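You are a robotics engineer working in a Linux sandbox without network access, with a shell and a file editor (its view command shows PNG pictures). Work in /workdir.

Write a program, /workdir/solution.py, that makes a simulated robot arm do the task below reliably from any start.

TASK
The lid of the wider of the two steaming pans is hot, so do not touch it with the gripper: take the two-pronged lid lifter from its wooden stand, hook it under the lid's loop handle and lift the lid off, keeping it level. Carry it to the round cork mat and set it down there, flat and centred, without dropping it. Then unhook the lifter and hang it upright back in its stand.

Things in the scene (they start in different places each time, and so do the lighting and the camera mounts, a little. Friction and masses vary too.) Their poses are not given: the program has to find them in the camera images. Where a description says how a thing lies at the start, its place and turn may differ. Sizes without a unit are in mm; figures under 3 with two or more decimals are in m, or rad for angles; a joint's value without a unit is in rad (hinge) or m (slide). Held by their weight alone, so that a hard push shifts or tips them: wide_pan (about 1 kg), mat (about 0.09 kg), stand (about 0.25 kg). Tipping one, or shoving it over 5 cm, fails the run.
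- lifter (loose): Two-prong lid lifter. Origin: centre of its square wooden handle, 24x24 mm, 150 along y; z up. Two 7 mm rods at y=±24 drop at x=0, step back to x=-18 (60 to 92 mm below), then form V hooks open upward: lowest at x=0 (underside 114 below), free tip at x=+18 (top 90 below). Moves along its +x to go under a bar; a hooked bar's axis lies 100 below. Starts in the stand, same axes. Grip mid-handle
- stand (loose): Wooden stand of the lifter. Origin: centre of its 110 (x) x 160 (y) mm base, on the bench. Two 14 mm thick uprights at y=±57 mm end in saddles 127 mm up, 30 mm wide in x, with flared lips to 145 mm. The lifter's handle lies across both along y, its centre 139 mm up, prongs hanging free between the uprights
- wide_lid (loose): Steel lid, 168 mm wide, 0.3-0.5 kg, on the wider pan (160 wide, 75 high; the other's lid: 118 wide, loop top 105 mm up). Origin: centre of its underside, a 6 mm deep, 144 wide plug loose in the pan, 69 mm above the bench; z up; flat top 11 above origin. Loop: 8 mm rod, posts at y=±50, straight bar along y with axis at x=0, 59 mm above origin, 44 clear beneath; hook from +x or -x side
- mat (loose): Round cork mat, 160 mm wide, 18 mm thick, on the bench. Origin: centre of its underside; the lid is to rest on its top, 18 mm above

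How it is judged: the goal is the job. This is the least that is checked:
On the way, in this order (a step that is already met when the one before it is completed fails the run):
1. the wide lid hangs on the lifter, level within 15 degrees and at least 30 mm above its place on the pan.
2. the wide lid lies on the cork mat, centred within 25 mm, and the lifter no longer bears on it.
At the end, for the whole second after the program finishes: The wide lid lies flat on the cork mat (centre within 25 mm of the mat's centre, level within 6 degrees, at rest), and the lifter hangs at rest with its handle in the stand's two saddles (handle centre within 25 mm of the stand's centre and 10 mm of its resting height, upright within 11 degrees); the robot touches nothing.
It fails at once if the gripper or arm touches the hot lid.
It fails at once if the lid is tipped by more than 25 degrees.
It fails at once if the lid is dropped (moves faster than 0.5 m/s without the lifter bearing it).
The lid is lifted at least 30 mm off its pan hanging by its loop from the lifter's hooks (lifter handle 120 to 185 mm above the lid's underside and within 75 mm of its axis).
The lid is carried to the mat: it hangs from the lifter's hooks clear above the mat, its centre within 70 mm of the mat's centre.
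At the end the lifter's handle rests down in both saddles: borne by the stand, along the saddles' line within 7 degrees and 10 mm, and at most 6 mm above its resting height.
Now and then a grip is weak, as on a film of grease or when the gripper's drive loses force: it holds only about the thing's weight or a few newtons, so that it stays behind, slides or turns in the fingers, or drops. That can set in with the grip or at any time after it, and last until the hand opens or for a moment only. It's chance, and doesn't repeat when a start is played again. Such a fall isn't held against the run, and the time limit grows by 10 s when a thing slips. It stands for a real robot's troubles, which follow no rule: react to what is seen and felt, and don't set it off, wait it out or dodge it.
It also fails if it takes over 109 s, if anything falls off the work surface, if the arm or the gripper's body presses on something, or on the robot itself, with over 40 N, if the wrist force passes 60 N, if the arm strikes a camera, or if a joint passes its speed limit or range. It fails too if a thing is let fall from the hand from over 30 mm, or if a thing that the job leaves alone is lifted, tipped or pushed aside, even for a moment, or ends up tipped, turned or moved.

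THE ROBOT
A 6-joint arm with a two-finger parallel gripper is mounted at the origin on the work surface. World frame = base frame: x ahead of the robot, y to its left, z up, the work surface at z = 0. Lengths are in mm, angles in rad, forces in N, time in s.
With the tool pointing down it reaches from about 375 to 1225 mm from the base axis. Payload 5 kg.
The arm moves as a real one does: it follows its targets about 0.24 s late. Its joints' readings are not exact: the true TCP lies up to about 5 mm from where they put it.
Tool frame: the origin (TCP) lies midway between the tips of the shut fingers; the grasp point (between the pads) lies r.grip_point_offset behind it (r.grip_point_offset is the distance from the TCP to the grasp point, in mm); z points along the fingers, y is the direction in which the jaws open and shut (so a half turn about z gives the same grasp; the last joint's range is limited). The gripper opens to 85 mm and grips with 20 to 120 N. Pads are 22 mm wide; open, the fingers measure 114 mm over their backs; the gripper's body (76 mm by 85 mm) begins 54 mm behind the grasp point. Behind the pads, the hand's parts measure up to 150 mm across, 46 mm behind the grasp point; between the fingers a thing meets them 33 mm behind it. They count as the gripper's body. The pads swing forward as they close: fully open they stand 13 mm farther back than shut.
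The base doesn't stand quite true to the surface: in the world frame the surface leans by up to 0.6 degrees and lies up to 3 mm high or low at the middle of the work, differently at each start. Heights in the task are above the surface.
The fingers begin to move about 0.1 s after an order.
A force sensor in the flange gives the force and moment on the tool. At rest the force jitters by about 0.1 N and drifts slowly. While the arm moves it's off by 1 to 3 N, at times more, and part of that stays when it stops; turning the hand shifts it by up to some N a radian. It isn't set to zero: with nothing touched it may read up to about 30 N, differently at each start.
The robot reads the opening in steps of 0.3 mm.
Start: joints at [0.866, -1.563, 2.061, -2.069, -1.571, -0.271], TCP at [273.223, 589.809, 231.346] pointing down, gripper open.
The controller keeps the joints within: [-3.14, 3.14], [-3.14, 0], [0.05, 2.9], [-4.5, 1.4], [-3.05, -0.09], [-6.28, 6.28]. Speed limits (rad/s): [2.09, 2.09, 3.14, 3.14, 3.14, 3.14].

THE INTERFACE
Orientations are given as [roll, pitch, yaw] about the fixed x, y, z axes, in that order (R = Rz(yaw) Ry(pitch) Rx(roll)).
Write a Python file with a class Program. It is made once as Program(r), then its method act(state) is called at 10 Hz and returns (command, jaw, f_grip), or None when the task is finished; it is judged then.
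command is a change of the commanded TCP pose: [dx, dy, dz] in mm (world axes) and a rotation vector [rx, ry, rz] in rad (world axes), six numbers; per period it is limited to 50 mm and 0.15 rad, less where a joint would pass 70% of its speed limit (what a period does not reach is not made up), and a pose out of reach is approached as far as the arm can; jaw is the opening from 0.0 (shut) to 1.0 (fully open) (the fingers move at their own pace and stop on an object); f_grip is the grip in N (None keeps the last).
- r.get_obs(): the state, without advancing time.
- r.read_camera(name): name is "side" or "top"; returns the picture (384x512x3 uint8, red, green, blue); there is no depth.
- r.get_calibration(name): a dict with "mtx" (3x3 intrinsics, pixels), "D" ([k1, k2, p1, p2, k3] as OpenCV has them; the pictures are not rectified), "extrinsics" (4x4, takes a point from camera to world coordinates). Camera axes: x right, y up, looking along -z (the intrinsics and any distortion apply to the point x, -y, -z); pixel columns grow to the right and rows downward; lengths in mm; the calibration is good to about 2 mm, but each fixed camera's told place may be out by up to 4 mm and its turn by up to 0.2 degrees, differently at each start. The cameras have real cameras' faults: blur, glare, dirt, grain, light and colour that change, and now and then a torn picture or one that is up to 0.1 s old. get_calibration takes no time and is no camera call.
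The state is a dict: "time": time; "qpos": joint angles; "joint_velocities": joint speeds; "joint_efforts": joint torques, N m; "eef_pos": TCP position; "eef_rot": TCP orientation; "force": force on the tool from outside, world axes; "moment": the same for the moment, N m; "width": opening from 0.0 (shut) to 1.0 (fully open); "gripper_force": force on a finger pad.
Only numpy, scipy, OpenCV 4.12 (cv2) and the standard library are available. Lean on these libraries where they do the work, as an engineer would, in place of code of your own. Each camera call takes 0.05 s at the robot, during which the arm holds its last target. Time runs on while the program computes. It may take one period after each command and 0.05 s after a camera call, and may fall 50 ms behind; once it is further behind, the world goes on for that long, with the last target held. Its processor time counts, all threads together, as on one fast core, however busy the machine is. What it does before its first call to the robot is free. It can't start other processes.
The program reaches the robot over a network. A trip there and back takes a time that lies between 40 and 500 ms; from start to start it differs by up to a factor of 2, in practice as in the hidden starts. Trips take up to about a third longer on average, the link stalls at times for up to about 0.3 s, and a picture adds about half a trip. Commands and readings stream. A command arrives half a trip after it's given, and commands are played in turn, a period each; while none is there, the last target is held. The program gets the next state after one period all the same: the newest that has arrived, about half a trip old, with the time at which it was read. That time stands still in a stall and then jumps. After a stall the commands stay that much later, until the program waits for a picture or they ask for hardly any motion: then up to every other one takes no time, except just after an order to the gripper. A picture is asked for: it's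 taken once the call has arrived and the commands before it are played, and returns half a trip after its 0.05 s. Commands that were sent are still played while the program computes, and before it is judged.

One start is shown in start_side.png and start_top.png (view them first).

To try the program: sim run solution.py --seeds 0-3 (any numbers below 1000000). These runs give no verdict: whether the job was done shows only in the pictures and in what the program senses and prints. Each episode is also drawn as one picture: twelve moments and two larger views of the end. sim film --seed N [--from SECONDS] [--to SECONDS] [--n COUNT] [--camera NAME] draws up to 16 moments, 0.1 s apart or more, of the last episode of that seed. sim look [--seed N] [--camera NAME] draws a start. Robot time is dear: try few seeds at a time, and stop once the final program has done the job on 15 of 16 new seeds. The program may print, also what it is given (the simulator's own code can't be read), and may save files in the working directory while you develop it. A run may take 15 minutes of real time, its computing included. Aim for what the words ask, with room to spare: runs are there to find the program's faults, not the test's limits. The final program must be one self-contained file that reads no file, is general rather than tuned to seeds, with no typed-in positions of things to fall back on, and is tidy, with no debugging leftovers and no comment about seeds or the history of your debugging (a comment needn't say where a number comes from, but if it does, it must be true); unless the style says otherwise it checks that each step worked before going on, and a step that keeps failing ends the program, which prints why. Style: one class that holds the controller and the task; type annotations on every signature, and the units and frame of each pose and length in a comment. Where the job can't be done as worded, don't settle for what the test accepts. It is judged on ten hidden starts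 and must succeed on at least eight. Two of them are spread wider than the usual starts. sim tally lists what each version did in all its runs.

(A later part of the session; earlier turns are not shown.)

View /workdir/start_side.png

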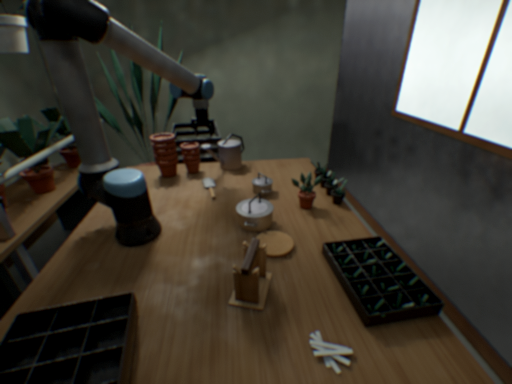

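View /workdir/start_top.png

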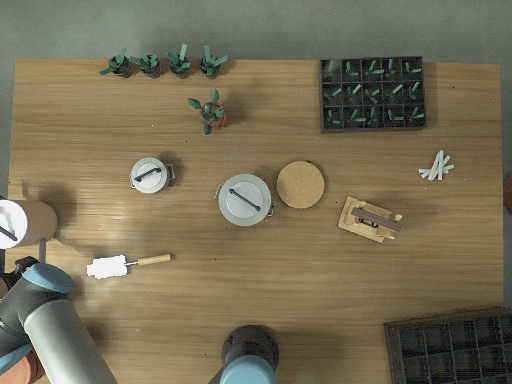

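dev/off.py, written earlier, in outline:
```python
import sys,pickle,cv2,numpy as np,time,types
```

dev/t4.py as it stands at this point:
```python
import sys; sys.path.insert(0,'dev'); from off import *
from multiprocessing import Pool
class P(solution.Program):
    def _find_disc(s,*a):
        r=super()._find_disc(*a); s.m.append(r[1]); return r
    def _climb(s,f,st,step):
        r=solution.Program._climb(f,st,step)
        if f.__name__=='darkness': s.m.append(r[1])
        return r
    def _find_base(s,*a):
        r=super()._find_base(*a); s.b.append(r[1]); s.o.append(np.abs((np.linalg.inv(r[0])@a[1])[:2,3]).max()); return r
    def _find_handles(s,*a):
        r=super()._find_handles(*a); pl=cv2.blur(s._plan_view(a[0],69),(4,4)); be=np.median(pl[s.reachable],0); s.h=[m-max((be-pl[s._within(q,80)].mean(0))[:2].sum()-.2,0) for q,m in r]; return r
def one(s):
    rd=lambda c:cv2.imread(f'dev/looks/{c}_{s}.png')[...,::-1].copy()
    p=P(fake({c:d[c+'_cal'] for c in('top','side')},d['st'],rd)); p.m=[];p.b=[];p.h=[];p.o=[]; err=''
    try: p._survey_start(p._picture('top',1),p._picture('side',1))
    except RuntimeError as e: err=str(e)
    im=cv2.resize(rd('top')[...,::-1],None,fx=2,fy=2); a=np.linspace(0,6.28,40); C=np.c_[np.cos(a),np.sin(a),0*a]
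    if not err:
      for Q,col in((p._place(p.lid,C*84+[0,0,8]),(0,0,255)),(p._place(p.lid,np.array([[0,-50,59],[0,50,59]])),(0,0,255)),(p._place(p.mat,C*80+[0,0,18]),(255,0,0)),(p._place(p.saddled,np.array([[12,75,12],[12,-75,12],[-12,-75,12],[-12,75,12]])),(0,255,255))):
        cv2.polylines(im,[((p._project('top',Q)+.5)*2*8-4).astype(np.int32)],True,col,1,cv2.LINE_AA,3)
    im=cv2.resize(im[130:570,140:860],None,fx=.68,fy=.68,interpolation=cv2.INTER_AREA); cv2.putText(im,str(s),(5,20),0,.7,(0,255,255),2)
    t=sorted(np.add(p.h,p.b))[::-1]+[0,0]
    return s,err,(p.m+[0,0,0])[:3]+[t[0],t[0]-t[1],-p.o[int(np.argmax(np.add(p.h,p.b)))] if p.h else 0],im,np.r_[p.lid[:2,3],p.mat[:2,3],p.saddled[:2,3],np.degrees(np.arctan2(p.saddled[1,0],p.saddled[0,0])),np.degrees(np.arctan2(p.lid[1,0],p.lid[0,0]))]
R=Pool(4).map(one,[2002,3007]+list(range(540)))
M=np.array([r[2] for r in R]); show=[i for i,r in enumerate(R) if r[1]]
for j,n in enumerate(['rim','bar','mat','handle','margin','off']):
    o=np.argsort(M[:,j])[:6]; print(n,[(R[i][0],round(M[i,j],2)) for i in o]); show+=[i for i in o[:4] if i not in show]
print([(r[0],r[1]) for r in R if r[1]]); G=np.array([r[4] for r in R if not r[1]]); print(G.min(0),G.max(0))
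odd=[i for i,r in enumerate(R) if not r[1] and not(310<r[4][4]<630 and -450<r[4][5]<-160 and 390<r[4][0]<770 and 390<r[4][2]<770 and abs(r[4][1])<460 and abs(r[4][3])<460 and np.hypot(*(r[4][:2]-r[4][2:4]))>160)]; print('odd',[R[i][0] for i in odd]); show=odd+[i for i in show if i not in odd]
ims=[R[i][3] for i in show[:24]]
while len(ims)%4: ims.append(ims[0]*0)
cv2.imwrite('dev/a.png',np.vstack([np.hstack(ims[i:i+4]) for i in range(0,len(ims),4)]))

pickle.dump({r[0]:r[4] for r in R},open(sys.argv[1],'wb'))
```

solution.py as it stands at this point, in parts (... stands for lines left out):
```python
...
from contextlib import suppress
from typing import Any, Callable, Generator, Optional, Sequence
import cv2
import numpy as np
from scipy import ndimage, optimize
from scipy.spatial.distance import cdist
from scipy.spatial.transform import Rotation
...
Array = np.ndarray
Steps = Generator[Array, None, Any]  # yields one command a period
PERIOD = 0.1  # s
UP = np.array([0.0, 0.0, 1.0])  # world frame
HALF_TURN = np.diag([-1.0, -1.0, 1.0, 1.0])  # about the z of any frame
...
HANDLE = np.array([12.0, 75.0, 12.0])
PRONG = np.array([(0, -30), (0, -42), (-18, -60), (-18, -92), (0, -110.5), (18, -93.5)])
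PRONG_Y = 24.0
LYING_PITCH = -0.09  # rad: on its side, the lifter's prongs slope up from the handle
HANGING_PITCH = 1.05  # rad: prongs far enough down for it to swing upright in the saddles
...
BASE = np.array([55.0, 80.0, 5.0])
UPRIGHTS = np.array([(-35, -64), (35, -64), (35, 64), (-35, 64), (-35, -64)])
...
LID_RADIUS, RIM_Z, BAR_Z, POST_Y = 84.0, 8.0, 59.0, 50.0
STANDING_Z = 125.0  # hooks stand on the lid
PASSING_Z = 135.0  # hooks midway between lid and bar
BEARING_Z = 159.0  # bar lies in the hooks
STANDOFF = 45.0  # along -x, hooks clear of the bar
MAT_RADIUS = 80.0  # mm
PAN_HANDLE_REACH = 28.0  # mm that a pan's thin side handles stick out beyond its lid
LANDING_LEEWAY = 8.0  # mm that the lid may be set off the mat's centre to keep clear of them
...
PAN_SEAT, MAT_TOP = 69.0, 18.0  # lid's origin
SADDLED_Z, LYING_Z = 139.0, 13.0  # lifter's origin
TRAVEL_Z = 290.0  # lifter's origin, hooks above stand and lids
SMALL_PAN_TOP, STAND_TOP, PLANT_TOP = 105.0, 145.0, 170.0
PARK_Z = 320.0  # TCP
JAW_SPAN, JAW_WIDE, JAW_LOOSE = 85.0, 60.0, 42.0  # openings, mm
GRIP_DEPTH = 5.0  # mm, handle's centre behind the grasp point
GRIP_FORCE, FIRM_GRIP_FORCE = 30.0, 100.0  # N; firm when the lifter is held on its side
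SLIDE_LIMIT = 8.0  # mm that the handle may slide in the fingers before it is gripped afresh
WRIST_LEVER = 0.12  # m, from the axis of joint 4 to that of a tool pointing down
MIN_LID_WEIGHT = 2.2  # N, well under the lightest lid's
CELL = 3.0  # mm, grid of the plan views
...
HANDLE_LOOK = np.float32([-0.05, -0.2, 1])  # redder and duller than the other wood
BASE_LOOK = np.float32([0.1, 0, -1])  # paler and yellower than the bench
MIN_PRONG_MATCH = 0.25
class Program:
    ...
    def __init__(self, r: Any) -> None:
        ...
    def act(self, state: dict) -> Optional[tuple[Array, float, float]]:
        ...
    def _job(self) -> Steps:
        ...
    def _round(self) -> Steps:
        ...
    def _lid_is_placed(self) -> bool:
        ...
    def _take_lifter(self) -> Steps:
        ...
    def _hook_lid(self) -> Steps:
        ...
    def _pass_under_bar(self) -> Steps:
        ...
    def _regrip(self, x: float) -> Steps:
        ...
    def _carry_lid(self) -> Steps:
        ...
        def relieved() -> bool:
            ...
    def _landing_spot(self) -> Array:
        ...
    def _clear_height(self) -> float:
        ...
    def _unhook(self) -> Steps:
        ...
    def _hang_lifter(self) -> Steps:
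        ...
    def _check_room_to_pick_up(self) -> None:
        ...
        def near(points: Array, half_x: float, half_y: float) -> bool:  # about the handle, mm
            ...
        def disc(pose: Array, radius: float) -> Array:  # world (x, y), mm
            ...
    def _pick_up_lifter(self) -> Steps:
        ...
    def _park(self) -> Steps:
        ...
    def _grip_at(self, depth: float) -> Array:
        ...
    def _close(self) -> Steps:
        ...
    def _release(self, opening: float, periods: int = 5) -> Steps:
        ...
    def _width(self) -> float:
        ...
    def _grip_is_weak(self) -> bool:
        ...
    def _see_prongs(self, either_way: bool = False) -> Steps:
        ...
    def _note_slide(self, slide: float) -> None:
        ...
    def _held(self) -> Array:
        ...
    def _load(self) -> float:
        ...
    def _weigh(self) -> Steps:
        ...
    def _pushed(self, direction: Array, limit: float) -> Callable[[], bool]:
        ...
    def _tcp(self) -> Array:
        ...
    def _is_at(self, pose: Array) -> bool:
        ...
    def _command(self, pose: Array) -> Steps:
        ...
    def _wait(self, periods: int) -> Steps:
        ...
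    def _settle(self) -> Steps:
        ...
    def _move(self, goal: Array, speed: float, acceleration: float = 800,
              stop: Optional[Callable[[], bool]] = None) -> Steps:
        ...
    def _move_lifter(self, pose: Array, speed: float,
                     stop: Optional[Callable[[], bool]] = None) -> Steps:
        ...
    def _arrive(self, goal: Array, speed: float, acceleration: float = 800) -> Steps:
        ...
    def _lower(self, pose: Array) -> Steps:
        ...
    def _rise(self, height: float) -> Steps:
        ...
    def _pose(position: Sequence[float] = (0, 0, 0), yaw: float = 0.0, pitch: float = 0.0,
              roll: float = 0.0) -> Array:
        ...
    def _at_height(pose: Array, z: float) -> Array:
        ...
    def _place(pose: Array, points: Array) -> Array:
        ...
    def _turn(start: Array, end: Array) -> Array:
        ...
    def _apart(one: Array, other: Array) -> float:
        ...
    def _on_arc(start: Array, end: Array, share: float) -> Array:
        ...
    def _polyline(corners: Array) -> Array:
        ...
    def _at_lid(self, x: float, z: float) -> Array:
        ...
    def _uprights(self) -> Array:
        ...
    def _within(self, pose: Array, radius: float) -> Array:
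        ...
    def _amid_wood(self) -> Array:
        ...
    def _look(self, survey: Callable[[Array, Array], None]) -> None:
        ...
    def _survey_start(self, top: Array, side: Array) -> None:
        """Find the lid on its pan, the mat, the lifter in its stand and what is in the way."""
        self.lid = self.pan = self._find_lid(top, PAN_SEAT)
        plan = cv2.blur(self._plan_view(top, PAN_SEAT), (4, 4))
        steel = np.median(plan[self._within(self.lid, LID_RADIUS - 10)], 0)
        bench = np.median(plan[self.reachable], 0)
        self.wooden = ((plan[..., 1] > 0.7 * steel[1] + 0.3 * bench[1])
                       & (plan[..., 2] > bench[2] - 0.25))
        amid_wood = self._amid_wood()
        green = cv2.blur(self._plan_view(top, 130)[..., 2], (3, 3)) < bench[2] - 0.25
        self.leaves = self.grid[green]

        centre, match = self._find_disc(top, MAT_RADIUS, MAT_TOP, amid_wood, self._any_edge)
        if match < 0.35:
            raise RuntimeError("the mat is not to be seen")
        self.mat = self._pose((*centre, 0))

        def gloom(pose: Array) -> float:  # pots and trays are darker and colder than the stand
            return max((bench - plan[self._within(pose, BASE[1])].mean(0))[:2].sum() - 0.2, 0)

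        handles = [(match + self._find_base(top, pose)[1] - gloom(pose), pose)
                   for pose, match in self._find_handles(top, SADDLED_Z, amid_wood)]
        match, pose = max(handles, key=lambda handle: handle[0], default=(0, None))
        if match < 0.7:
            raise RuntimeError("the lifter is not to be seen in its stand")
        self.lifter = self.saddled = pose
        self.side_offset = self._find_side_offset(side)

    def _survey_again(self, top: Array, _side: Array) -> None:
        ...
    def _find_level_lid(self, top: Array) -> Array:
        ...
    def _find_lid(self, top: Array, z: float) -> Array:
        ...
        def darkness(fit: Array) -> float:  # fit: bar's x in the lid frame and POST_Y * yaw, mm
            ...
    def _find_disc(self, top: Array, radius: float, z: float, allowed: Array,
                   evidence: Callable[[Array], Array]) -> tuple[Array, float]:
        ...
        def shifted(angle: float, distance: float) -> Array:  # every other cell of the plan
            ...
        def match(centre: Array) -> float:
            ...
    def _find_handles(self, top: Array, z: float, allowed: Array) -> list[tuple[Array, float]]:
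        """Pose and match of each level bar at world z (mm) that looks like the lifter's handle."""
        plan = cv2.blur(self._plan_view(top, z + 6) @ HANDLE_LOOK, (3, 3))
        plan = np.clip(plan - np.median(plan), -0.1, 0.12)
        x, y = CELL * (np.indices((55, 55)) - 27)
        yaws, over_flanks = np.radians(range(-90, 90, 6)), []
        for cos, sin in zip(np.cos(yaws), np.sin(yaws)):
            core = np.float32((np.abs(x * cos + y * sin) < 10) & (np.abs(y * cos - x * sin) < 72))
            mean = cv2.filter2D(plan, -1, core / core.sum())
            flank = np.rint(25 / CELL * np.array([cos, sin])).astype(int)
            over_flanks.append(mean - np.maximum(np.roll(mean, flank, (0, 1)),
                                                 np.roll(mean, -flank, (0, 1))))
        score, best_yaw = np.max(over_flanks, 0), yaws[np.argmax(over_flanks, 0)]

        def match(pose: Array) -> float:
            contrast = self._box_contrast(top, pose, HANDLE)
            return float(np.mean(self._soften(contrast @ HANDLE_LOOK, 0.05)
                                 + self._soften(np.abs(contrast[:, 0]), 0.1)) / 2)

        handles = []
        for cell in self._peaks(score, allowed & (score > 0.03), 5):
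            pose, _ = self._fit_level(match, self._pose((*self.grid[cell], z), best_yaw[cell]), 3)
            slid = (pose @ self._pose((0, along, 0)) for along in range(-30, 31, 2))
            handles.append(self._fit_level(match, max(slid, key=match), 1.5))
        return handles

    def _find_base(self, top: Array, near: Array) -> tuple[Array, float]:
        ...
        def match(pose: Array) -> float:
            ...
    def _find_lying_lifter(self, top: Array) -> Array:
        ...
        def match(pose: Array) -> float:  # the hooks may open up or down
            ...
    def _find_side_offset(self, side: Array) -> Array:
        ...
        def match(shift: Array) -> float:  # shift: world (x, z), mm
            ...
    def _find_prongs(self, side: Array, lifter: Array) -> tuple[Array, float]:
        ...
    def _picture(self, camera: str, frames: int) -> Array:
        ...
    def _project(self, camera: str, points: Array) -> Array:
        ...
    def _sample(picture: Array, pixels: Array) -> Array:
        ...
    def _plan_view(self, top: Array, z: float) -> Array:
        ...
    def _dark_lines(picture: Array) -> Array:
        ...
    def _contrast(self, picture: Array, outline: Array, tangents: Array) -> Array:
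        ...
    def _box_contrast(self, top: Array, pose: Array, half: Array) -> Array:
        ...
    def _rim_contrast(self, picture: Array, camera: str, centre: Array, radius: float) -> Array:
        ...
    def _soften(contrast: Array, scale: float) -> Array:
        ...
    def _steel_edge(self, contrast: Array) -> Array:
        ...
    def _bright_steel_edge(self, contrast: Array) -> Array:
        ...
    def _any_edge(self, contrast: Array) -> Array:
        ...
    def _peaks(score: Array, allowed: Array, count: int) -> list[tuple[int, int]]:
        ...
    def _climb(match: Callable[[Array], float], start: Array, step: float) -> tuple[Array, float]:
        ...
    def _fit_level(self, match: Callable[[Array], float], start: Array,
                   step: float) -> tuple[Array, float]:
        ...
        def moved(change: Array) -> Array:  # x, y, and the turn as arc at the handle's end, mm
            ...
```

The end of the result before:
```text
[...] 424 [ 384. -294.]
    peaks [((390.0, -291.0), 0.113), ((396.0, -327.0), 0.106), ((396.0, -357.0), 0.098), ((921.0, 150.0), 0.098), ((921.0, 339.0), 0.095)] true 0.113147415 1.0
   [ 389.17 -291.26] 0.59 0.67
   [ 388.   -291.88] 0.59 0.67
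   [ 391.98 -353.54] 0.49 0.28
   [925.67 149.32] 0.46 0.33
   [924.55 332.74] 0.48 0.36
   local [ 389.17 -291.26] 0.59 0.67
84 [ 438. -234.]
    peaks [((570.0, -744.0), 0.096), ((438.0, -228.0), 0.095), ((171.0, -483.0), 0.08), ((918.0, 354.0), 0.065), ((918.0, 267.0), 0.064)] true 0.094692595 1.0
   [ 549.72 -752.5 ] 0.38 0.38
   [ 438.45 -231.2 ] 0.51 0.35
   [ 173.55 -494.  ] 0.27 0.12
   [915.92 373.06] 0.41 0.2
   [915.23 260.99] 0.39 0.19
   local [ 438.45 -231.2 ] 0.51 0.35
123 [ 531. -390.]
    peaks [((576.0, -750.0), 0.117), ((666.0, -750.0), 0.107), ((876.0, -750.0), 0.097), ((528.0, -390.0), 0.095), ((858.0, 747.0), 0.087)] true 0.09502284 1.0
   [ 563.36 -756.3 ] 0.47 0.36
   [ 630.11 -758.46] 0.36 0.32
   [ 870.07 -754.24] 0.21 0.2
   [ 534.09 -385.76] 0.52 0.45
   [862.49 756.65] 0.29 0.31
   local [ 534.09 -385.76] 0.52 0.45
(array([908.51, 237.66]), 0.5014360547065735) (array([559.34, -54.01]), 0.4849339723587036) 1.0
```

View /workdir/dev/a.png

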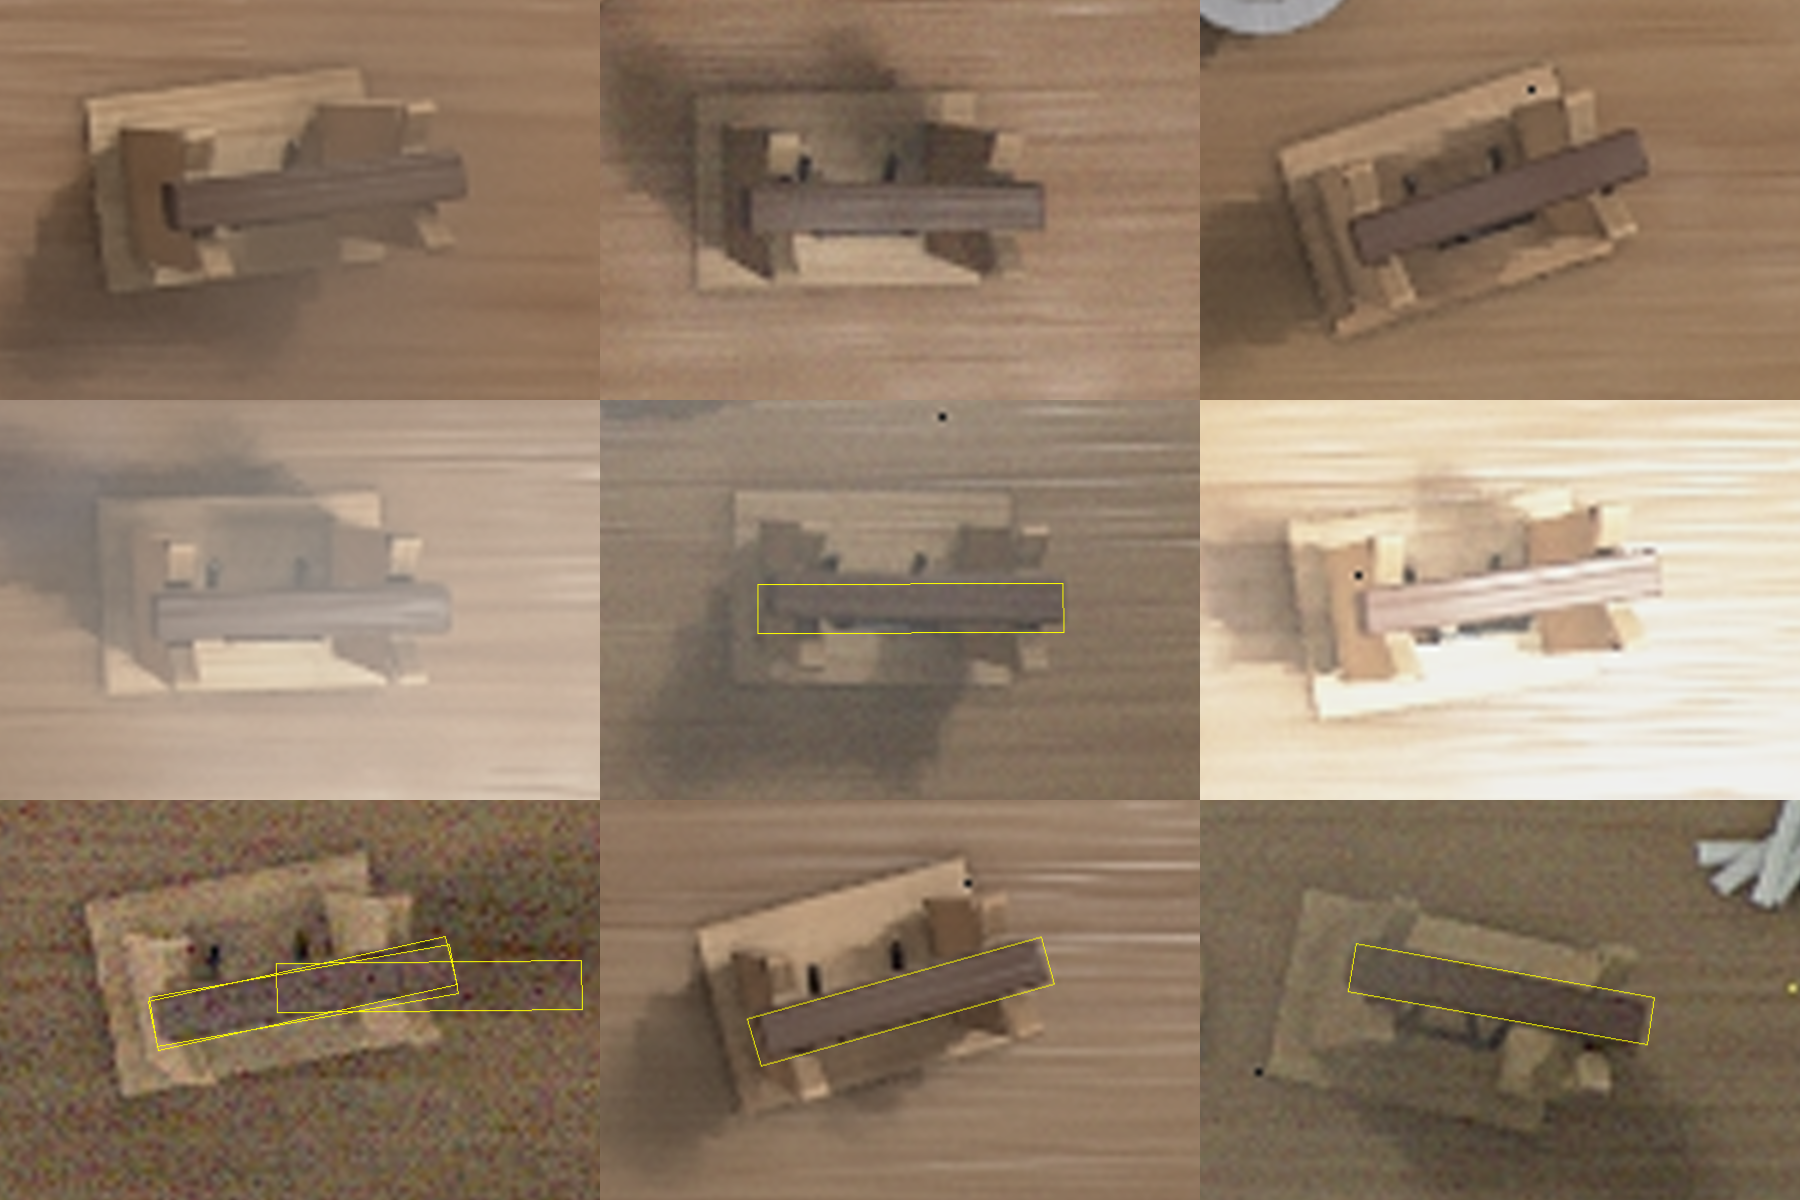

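```bash
cd /workdir && cat > dev/t8.py <<'E'
import sys; sys.path.insert(0,'dev'); from off import *
from multiprocessing import Pool
G=pickle.load(open('dev/v17.pkl','rb'))
fix={253:(376,-406),281:(372,-297),307:(441,-250),423:(372,-273),519:(402,-248),3007:(488,-341)}
def one(s):
    rd=lambda c:cv2.imread(f'dev/looks/{c}_{s}.png')[...,::-1].copy()
    p=solution.Program(fake({c:d[c+'_cal'] for c in('top','side')},d['st'],rd)); top=p._picture('top',1)
    g=G[s].copy()
    if s in fix: g[4:6]=fix[s]
    if s==429: g[2:4]=559,-54
    plan=cv2.blur(p._plan_view(top,69),(4,4)); steel=np.median(plan[p._within(p._pose((*g[:2],0)),74)],0); bench=np.median(plan[p.reachable],0)
    wooden=(plan[...,1]>.7*steel[1]+.3*bench[1])&(plan[...,2]>bench[2]-.25)
    ix=lambda q:(int((q[0]-150)/3),int((q[1]+750)/3)); out=[]
    for cl in (~wooden&(plan[...,0]<bench[0]), ~wooden&(plan[...,0]<bench[0]-.2)):
        b=1-cv2.blur(np.float32(~cl),(55,55),borderType=cv2.BORDER_CONSTANT)
        out+=[b[ix(g[2:4])],b[ix(g[4:6])],b[ix((908,237))],b[ix((885,300))],b[ix((756,81))],b[ix((710,162))]]
    return [s]+out
A=np.array(Pool(4).map(one,[s for s in G if s not in(78,241,528)]))
print(np.percentile(A[:,1:],[0,1,10,50,90,99,100],axis=0)); print(A[A[:,0]==429]); print(A[np.argsort(-A[:,7])[:4]],A[np.argsort(-A[:,8])[:4]])
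E
python3 dev/t8.py
```

```text
[[0.   0.   0.08 0.   0.   0.   0.   0.   0.01 0.   0.   0.  ]
 [0.   0.   0.11 0.03 0.   0.   0.   0.   0.05 0.02 0.   0.  ]
 [0.   0.   0.15 0.07 0.02 0.   0.   0.   0.12 0.06 0.   0.  ]
 [0.   0.   0.23 0.16 0.08 0.01 0.   0.   0.19 0.15 0.05 0.  ]
 [0.   0.   0.36 0.27 0.15 0.06 0.   0.   0.27 0.24 0.11 0.04]
 [0.   0.   0.43 0.34 0.18 0.1  0.   0.   0.36 0.28 0.14 0.08]
 [0.01 0.02 0.47 0.37 0.2  0.14 0.   0.   0.44 0.31 0.17 0.1 ]]
[[429.     0.     0.     0.27   0.19   0.06   0.     0.     0.     0.25   0.19   0.05   0.  ]]
[[502.     0.     0.     0.22   0.17   0.07   0.06   0.     0.     0.19   0.16   0.06   0.04]
 [402.     0.     0.     0.19   0.1    0.01   0.01   0.     0.     0.18   0.1    0.01   0.01]
 [255.     0.     0.     0.19   0.08   0.06   0.01   0.     0.     0.19   0.08   0.06   0.  ]
 [149.     0.     0.     0.24   0.13   0.09   0.     0.     0.     0.21   0.13   0.06   0.  ]] [[193.     0.     0.     0.28   0.15   0.1    0.08   0.     0.     0.23   0.14   0.06   0.03]
 [439.     0.     0.     0.27   0.21   0.05   0.     0.     0.     0.18   0.19   0.03   0.  ]
 [402.     0.     0.     0.19   0.1    0.01   0.01   0.     0.     0.18   0.1    0.01   0.01]
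 [508.     0.     0.     0.31   0.21   0.1    0.02   0.     0.     0.21   0.17   0.03   0.  ]]
```

```bash
cd /workdir && python3 - <<'E'
s=open('solution.py').read()
a=s.index("        amid_wood = self._amid_wood()\n"); b=s.index("        match, pose = max(handles, key=lambda handle: handle[0]")
s=s[:a]+'''        green = cv2.blur(self._plan_view(top, 130)[..., 2], (3, 3)) < bench[2] - 0.25
        self.leaves = self.grid[green]
        tidy = self.wooden | (plan[..., 0] > bench[0] - 0.2)  # not pots, trays or floor
        self.roomy = self.reachable & (
            cv2.blur(np.float32(tidy), (55, 55), borderType=cv2.BORDER_CONSTANT) > 0.95)

        centre, match = self._find_disc(top, MAT_RADIUS, MAT_TOP, self.roomy & self._amid_wood(),
                                        self._any_edge)
        if match < 0.35:
            raise RuntimeError("the mat is not to be seen")
        self.mat = self._pose((*centre, 0))
        handles = [(match + self._find_base(top, pose)[1], pose)
                   for pose, match in self._find_handles(top, SADDLED_Z, self.roomy)]
'''+s[b:]
s=s.replace("self.roomy = self","roomy = self").replace("self.roomy","roomy")
s=s.replace("""        centre, match = self._find_disc(top, MAT_RADIUS, MAT_TOP, roomy & self._amid_wood(),
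                                        self._any_edge)""","""        centre, match = self._find_disc(top, MAT_RADIUS, MAT_TOP, roomy & self._amid_wood(),
                                        self._any_edge)""")
s=s.replace("if match < 0.7:","if match < 0.6:").replace("(score > 0.03)","(score > 0.015)")
open('solution.py','w').write(s)
t=open('dev/t4.py').read()
t=t.replace("s.h=[m-max((be-pl[s._within(q,80)].mean(0))[:2].sum()-.2,0) for q,m in r]","s.h=[m for q,m in r]; s.q=[q for q,m in r]")
t=t.replace("t=sorted(np.add(p.h,p.b))[::-1]+[0,0]","""t=[0,0]
    if p.h:
        v=np.add(p.h,p.b); k=v.argmax(); t=[v[k],max([x for x,q in zip(v,p.q) if p._apart(q,p.q[k])>5]+[0])]""")
t=t.replace("310<r[4][4]","300<r[4][4]").replace("390<r[4][2]","370<r[4][2]").replace("-450<r[4][5]<-160","-450<r[4][5]<-155")
open('dev/t4.py','w').write(t)
E
python3 dev/t4.py dev/new.pkl
```

View /workdir/dev/a.png

```text
rim [(241, 0.28), (78, 0.29), (528, 0.29), (519, 0.49), (76, 0.5), (2002, 0.5)]
bar [(241, 0.03), (78, 0.08), (356, 0.14), (358, 0.15), (421, 0.18), (483, 0.2)]
mat [(78, 0.0), (241, 0.0), (528, 0.0), (177, 0.44), (441, 0.47), (429, 0.48)]
handle [(78, 0.0), (241, 0.0), (528, 0.0), (423, 0.41), (519, 0.66), (178, 0.79)]
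margin [(78, 0.0), (528, 0.0), (241, 0.0), (423, 0.0), (519, 0.12), (84, 0.14)]
off [(285, -10.59), (281, -9.78), (197, -9.14), (11, -9.09), (39, -8.87), (153, -8.85)]
[(78, 'the wide lid is not to be seen'), (241, 'the wide lid is not to be seen'), (423, 'the lifter is not to be seen in its stand'), (528, 'the wide lid is not to be seen')]
[ 402.62 -241.03  384.35 -220.02  313.57 -458.48  -21.5   -59.92] [ 744.86  429.89  744.49  422.07  611.89 -161.18   21.4    60.14]
odd [284]
```

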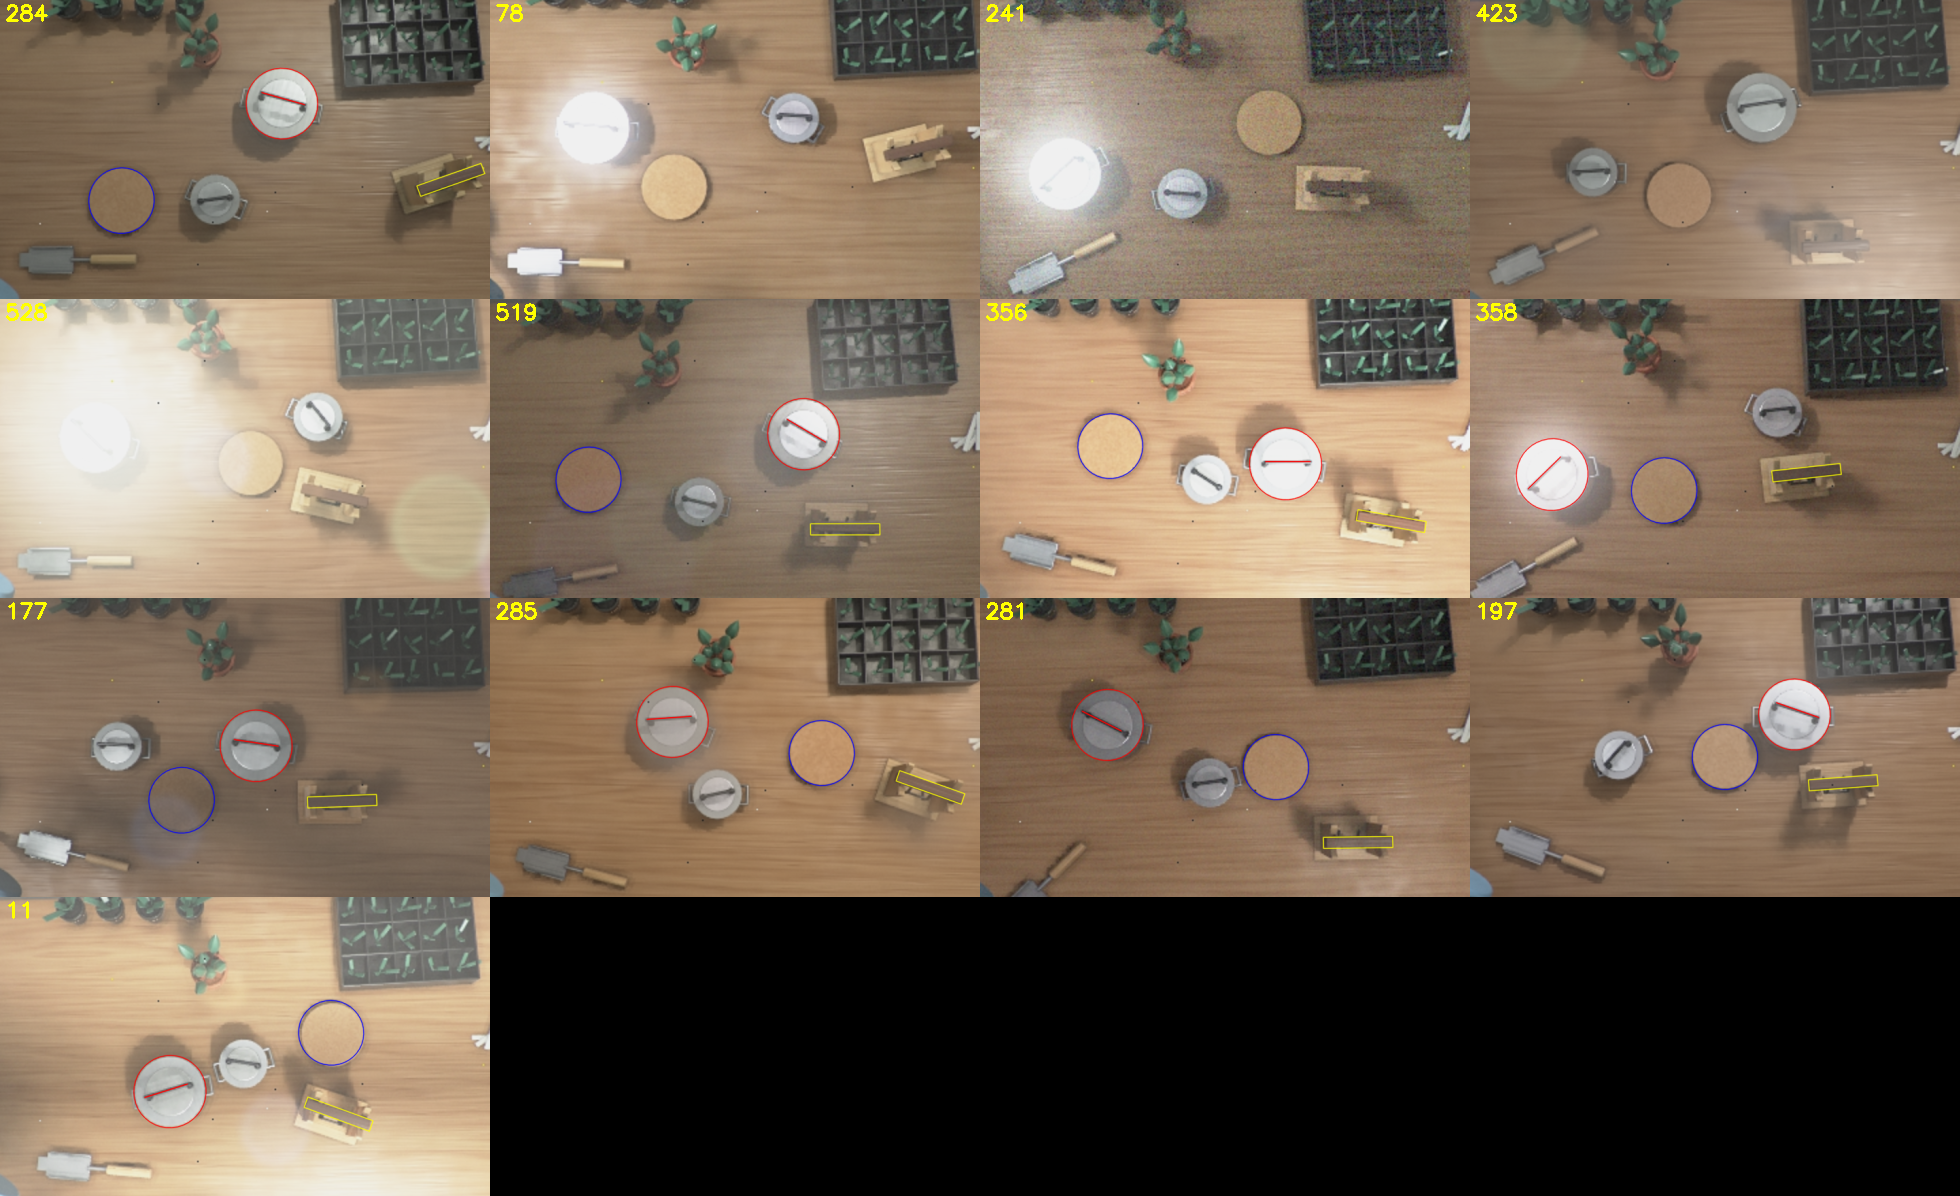

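```bash
cd /workdir && sed -i 's/(score > 0.015)/(score > 0.03)/' solution.py && awk 'length>100' solution.py; sed -n '/def _survey_start/,/def _survey_again/p' solution.py; python3 dev/off2.py 13 17 21 26 | grep -v '^   '; cp solution.py dev/v18.py; sim run solution.py --seeds 3007 2>&1 | tail; sim run solution.py --seeds 4000-4007 2>&1 | tail -60
```

```text
    def _survey_start(self, top: Array, side: Array) -> None:
        """Find the lid on its pan, the mat, the lifter in its stand and what is in the way."""
        self.lid = self.pan = self._find_lid(top, PAN_SEAT)
        plan = cv2.blur(self._plan_view(top, PAN_SEAT), (4, 4))
        steel = np.median(plan[self._within(self.lid, LID_RADIUS - 10)], 0)
        bench = np.median(plan[self.reachable], 0)
        self.wooden = ((plan[..., 1] > 0.7 * steel[1] + 0.3 * bench[1])
                       & (plan[..., 2] > bench[2] - 0.25))
        green = cv2.blur(self._plan_view(top, 130)[..., 2], (3, 3)) < bench[2] - 0.25
        self.leaves = self.grid[green]
        tidy = self.wooden | (plan[..., 0] > bench[0] - 0.2)  # not pots, trays or floor
        roomy = self.reachable & (
            cv2.blur(np.float32(tidy), (55, 55), borderType=cv2.BORDER_CONSTANT) > 0.95)

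        centre, match = self._find_disc(top, MAT_RADIUS, MAT_TOP, roomy & self._amid_wood(),
                                        self._any_edge)
        if match < 0.35:
            raise RuntimeError("the mat is not to be seen")
        self.mat = self._pose((*centre, 0))
        handles = [(match + self._find_base(top, pose)[1], pose)
                   for pose, match in self._find_handles(top, SADDLED_Z, roomy)]
        match, pose = max(handles, key=lambda handle: handle[0], default=(0, None))
        if match < 0.6:
            raise RuntimeError("the lifter is not to be seen in its stand")
        self.lifter = self.saddled = pose
        self.side_offset = self._find_side_offset(side)

    def _survey_again(self, top: Array, _side: Array) -> None:
13 [9.92 4.94] [4.95 0.   0.63] 130.0 | lid [-3.74  1.44 18.  ] seated True lying False [ 424.63 -193.88  139.  ] -19.6 [5.36] [0.44] stand [-1.83  0.32] 0.57s
17 [14.22  4.46] [-2.1   0.    7.18] 130.0 | lid [ 2.82  0.01 18.  ] seated True lying False [ 427.69 -233.86  139.  ] -16.9 [14.42] [0.63] stand [2.21 0.  ] 0.53s
21 [14.79  4.1 ] [-6.94  0.   -0.68] 130.0 | lid [-137.57  283.48   69.  ] seated False lying True [ 545.43 -191.87   13.  ] 87.8 [7.79 5.97] [0.6  0.27 0.35 0.35 0.35] stand [3.81 7.02] 1.07s
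21 the fallen lifter lies too close to something to be picked up [7.79 5.97] [0.6  0.27 0.35 0.35 0.35]
26 [14.02  5.29] [-0.24  0.    2.72] 130.0 | lid [-2.11  0.01 18.  ] seated True lying False [ 466.53 -328.    139.  ] -17.0 [14.89] [0.63] stand [2.5  0.93] 0.57s
seed 3007: ran (50.5 s, 1.37 s of it while the program computed)
  peaks (forces smoothed over 0.04 s; joint_speed as a share of its limit): {'wrist_N': 7.14, 'joint_speed': 0.35}
  printed:
    Done: the lid lies on the mat and the lifter hangs in its stand.
seed 3007 drawn, picture: /workdir/pics/film_72_3007.png
1 run
seed 4000: ran (45.47 s, 1.25 s of it while the program computed)
  peaks (forces smoothed over 0.04 s; joint_speed as a share of its limit): {'wrist_N': 6.5, 'joint_speed': 0.32}
  printed:
    Done: the lid lies on the mat and the lifter hangs in its stand.
seed 4001: ran (47.63 s, 1.29 s of it while the program computed)
  peaks (forces smoothed over 0.04 s; joint_speed as a share of its limit): {'wrist_N': 7.02, 'joint_speed': 0.34}
  printed:
    Done: the lid lies on the mat and the lifter hangs in its stand.
seed 4002: ran (47.38 s, 1.25 s of it while the program computed)
  peaks (forces smoothed over 0.04 s; joint_speed as a share of its limit): {'wrist_N': 7.97, 'joint_speed': 0.32}
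  printed:
    Done: the lid lies on the mat and the lifter hangs in its stand.
seed 4003: ran (46.47 s, 1.23 s of it while the program computed)
  peaks (forces smoothed over 0.04 s; joint_speed as a share of its limit): {'wrist_N': 8.11, 'joint_speed': 0.33}
  printed:
    Done: the lid lies on the mat and the lifter hangs in its stand.
seed 4004: ran (46.03 s, 1.33 s of it while the program computed)
  peaks (forces smoothed over 0.04 s; joint_speed as a share of its limit): {'wrist_N': 7.96, 'joint_speed': 0.34}
  printed:
    Done: the lid lies on the mat and the lifter hangs in its stand.
seed 4005: ran (50.53 s, 1.26 s of it while the program computed)
  peaks (forces smoothed over 0.04 s; joint_speed as a share of its limit): {'wrist_N': 7.61, 'joint_speed': 0.3}
  printed:
    Done: the lid lies on the mat and the lifter hangs in its stand.
seed 4006: ran (51.38 s, 1.22 s of it while the program computed)
  peaks (forces smoothed over 0.04 s; joint_speed as a share of its limit): {'wrist_N': 8.14, 'joint_speed': 0.33}
  printed:
    Done: the lid lies on the mat and the lifter hangs in its stand.
seed 4007: ran (46.45 s, 1.37 s of it while the program computed)
  peaks (forces smoothed over 0.04 s; joint_speed as a share of its limit): {'wrist_N': 6.77, 'joint_speed': 0.33}
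  printed:
    Done: the lid lies on the mat and the lifter hangs in its stand.
seed 4000 drawn, picture: /workdir/pics/film_80_4000.png
seed 4001 drawn, picture: /workdir/pics/film_80_4001.png
seed 4002 drawn, picture: /workdir/pics/film_80_4002.png
seed 4003 drawn, picture: /workdir/pics/film_80_4003.png
seed 4004 drawn, picture: /workdir/pics/film_80_4004.png
seed 4005 drawn, picture: /workdir/pics/film_80_4005.png
seed 4006 drawn, picture: /workdir/pics/film_80_4006.png
seed 4007 drawn, picture: /workdir/pics/film_80_4007.png
8 run
```

```bash
cd /workdir && sim run solution.py --seeds 4008-4015 2>&1 | grep -v drawn; python3 - <<'E'
import cv2,glob,numpy as np
T=[]
for s in range(4000,4016):
    f=glob.glob(f'pics/film_*_{s}.png')
    if not f: T.append(np.zeros((300,878,3),np.uint8)); continue
    a=cv2.imread(f[0]); t=cv2.resize(a[780:980,110:490],(570,300)); u=cv2.resize(a[865:1050,815:1000],(308,300))
    im=np.hstack([t,u]); cv2.putText(im,str(s),(5,25),0,.8,(0,255,255),2); T.append(im)
for n,k in(('a',0),('b',8)): cv2.imwrite(f'dev/{n}.png',np.vstack([np.hstack(T[i:i+2]) for i in range(k,k+8,2)]))
E
sim tally | tail -30
```

View /workdir/dev/a.png

View /workdir/dev/b.png

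```text
seed 4008: ran (47.03 s, 1.21 s of it while the program computed)
  peaks (forces smoothed over 0.04 s; joint_speed as a share of its limit): {'wrist_N': 8.03, 'joint_speed': 0.34}
  printed:
    Done: the lid lies on the mat and the lifter hangs in its stand.
seed 4009: ran (46.9 s, 1.19 s of it while the program computed)
  peaks (forces smoothed over 0.04 s; joint_speed as a share of its limit): {'wrist_N': 8.02, 'joint_speed': 0.33}
  printed:
    Done: the lid lies on the mat and the lifter hangs in its stand.
seed 4010: ran (50.98 s, 1.24 s of it while the program computed)
  peaks (forces smoothed over 0.04 s; joint_speed as a share of its limit): {'wrist_N': 7.75, 'joint_speed': 0.34}
  printed:
    Done: the lid lies on the mat and the lifter hangs in its stand.
seed 4011: ran (49.24 s, 1.28 s of it while the program computed)
  peaks (forces smoothed over 0.04 s; joint_speed as a share of its limit): {'wrist_N': 6.35, 'joint_speed': 0.33}
  printed:
    Done: the lid lies on the mat and the lifter hangs in its stand.
seed 4012: ran (47.97 s, 1.32 s of it while the program computed)
  peaks (forces smoothed over 0.04 s; joint_speed as a share of its limit): {'wrist_N': 6.39, 'joint_speed': 0.33}
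  printed:
    Done: the lid lies on the mat and the lifter hangs in its stand.
seed 4013: ran (50.85 s, 1.32 s of it while the program computed)
  peaks (forces smoothed over 0.04 s; joint_speed as a share of its limit): {'wrist_N': 8.12, 'joint_speed': 0.33}
  printed:
    Done: the lid lies on the mat and the lifter hangs in its stand.
seed 4014: ran (44.61 s, 1.24 s of it while the program computed)
  peaks (forces smoothed over 0.04 s; joint_speed as a share of its limit): {'wrist_N': 7.58, 'joint_speed': 0.33}
  printed:
    Done: the lid lies on the mat and the lifter hangs in its stand.
seed 4015: ran (46.45 s, 1.27 s of it while the program computed)
  peaks (forces smoothed over 0.04 s; joint_speed as a share of its limit): {'wrist_N': 8.17, 'joint_speed': 0.32}
  printed:
    Done: the lid lies on the mat and the lifter hangs in its stand.
8 run
versions 1-6: 20 runs
version 7, dev/dbg.py: 4 runs, on seeds 20-23; peak wrist force 6 N, highest fall 128 mm, largest shift of a thing to be left alone 46 mm
version 8, dev/dbg.py: 1 runs, on seeds 4; peak wrist force 7 N, highest fall 1 mm, largest shift of a thing to be left alone 0 mm
version 9, dev/dbg.py: 1 runs, on seeds 12; peak wrist force 8 N, highest fall 1 mm, largest shift of a thing to be left alone 0 mm
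version 10, dev/dbg.py: 1 runs, on seeds 4; peak wrist force 5 N, highest fall 147 mm, largest shift of a thing to be left alone 0 mm
version 11, dev/dbg.py: 1 runs, on seeds 12; peak wrist force 3 N, highest fall 71 mm, largest shift of a thing to be left alone 0 mm
version 12, dev/dbg.py: 1 runs, on seeds 4; peak wrist force 11 N, highest fall 107 mm, largest shift of a thing to be left alone 3 mm
version 13, dev/dbg.py: 1 runs, on seeds 12; peak wrist force 8 N, highest fall 2 mm, largest shift of a thing to be left alone 0 mm
version 14, dev/dbg.py: 1 runs, on seeds 25; peak wrist force 7 N, highest fall 1 mm, largest shift of a thing to be left alone 0 mm
version 15, solution.py: 16 runs, on seeds 1000-1015; peak wrist force 8 N, highest fall 4 mm, largest shift of a thing to be left alone 0 mm
version 16, solution.py: 16 runs, on seeds 2000-2015; peak wrist force 8 N, highest fall 2 mm, largest shift of a thing to be left alone 0 mm
version 17, solution.py: 8 runs, on seeds 3000-3007; peak wrist force 8 N, highest fall 2 mm, largest shift of a thing to be left alone 0 mm
version 18, solution.py as it stands: 17 runs, on seeds 3007,4000-4015; peak wrist force 8 N, highest fall 2 mm, largest shift of a thing to be left alone 0 mm
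```

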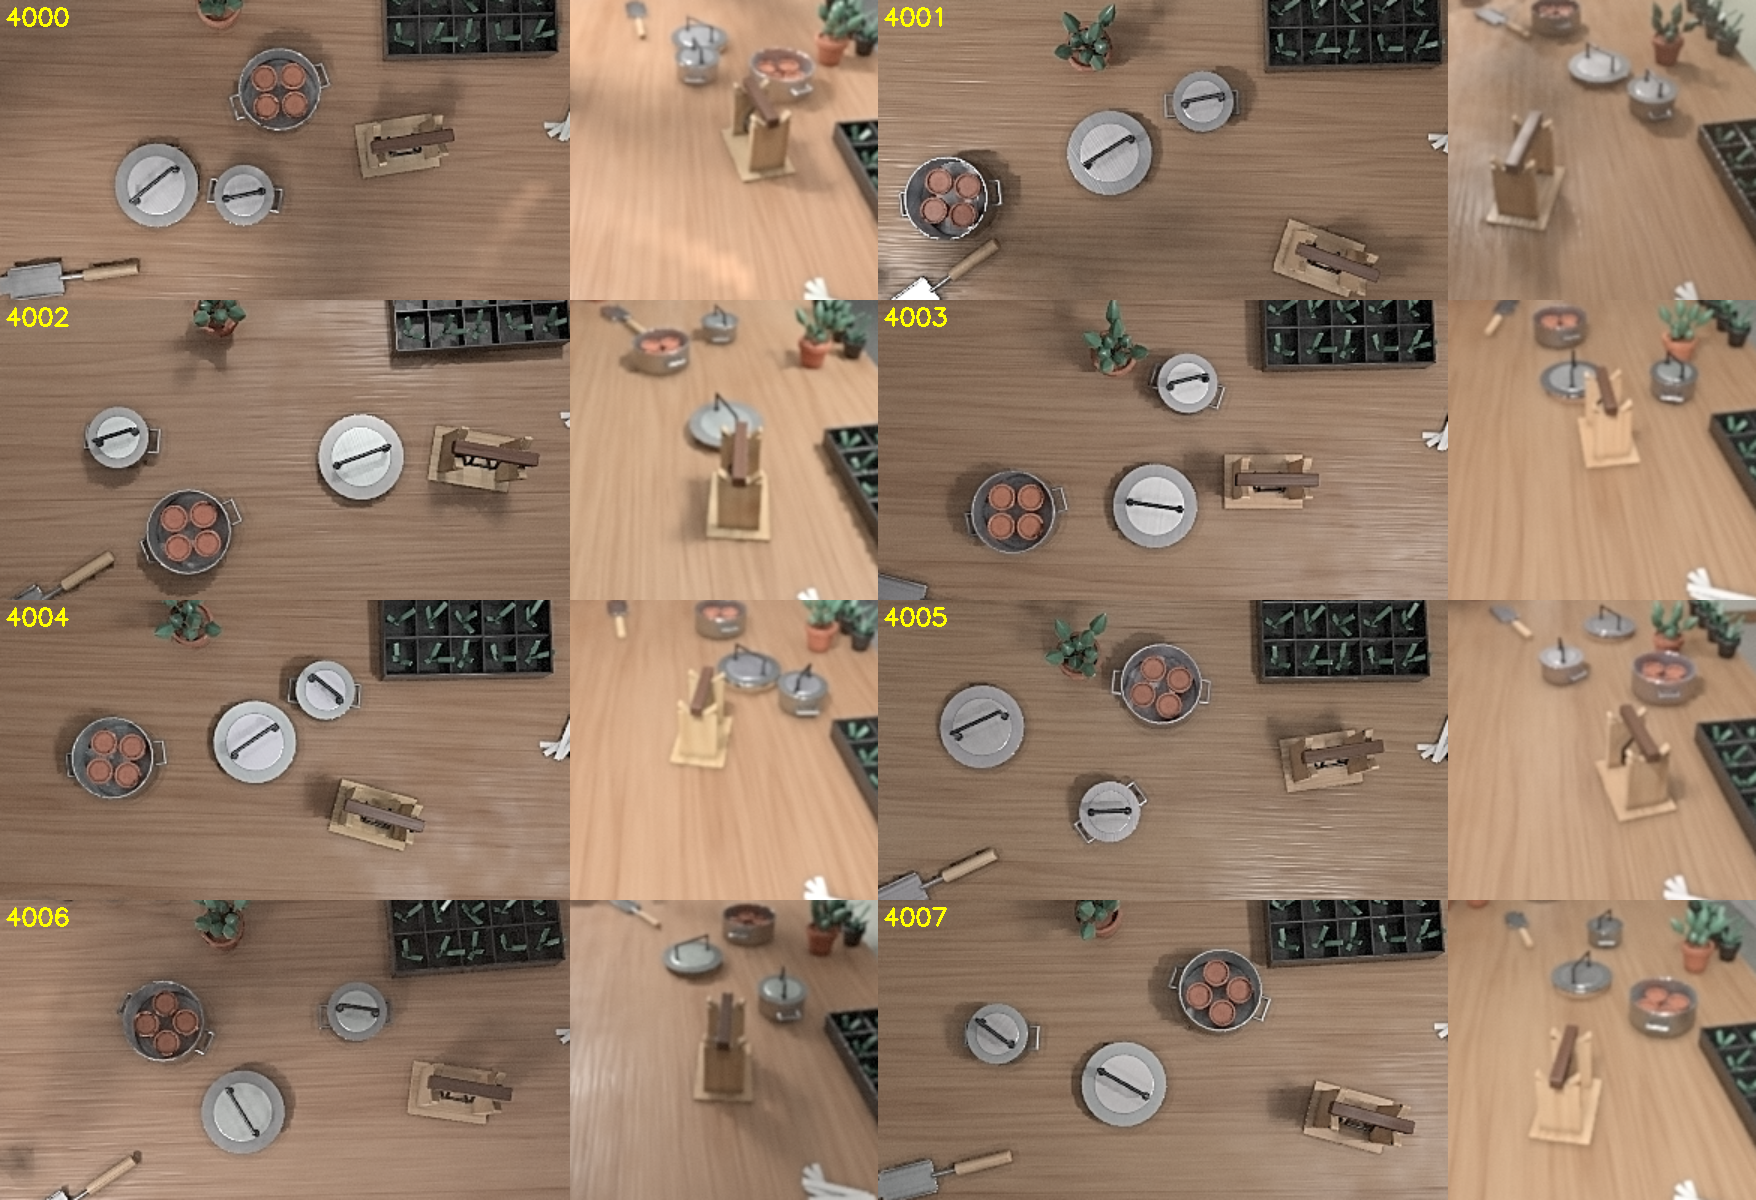

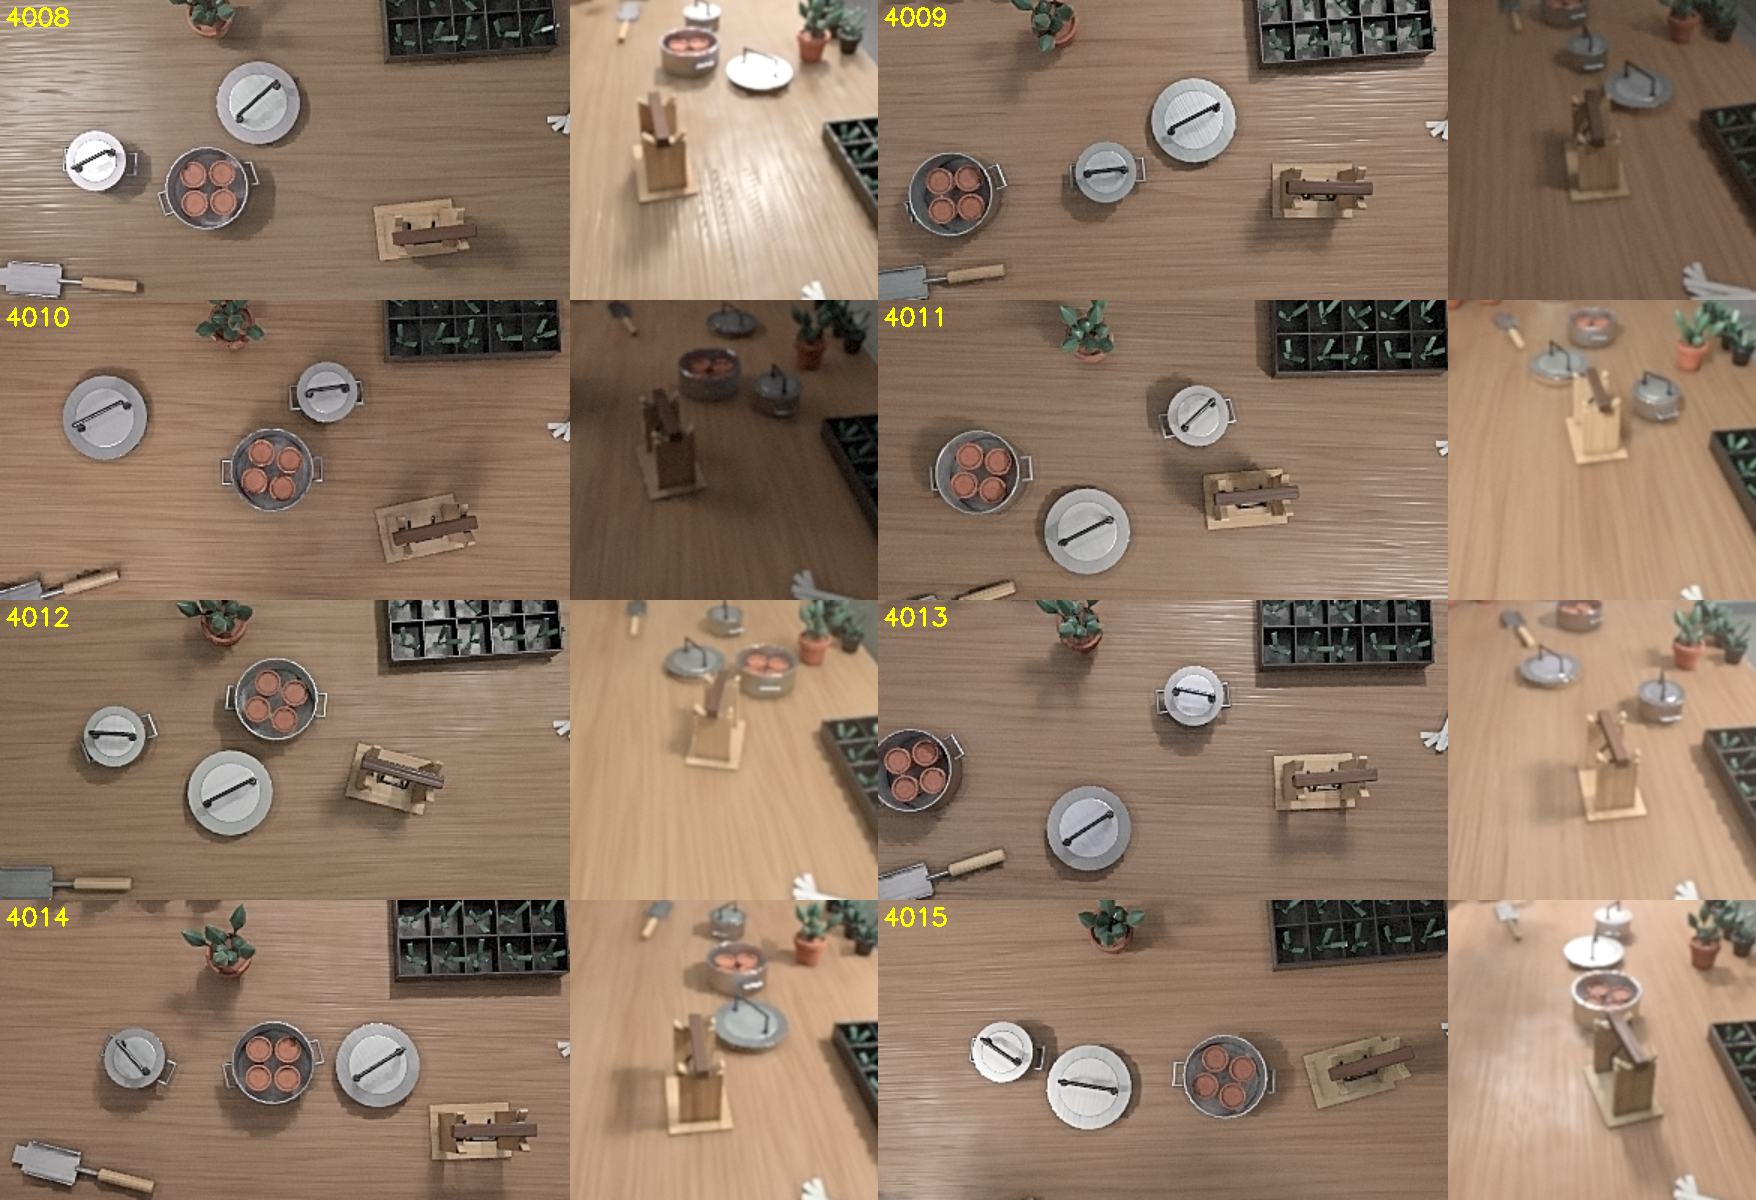

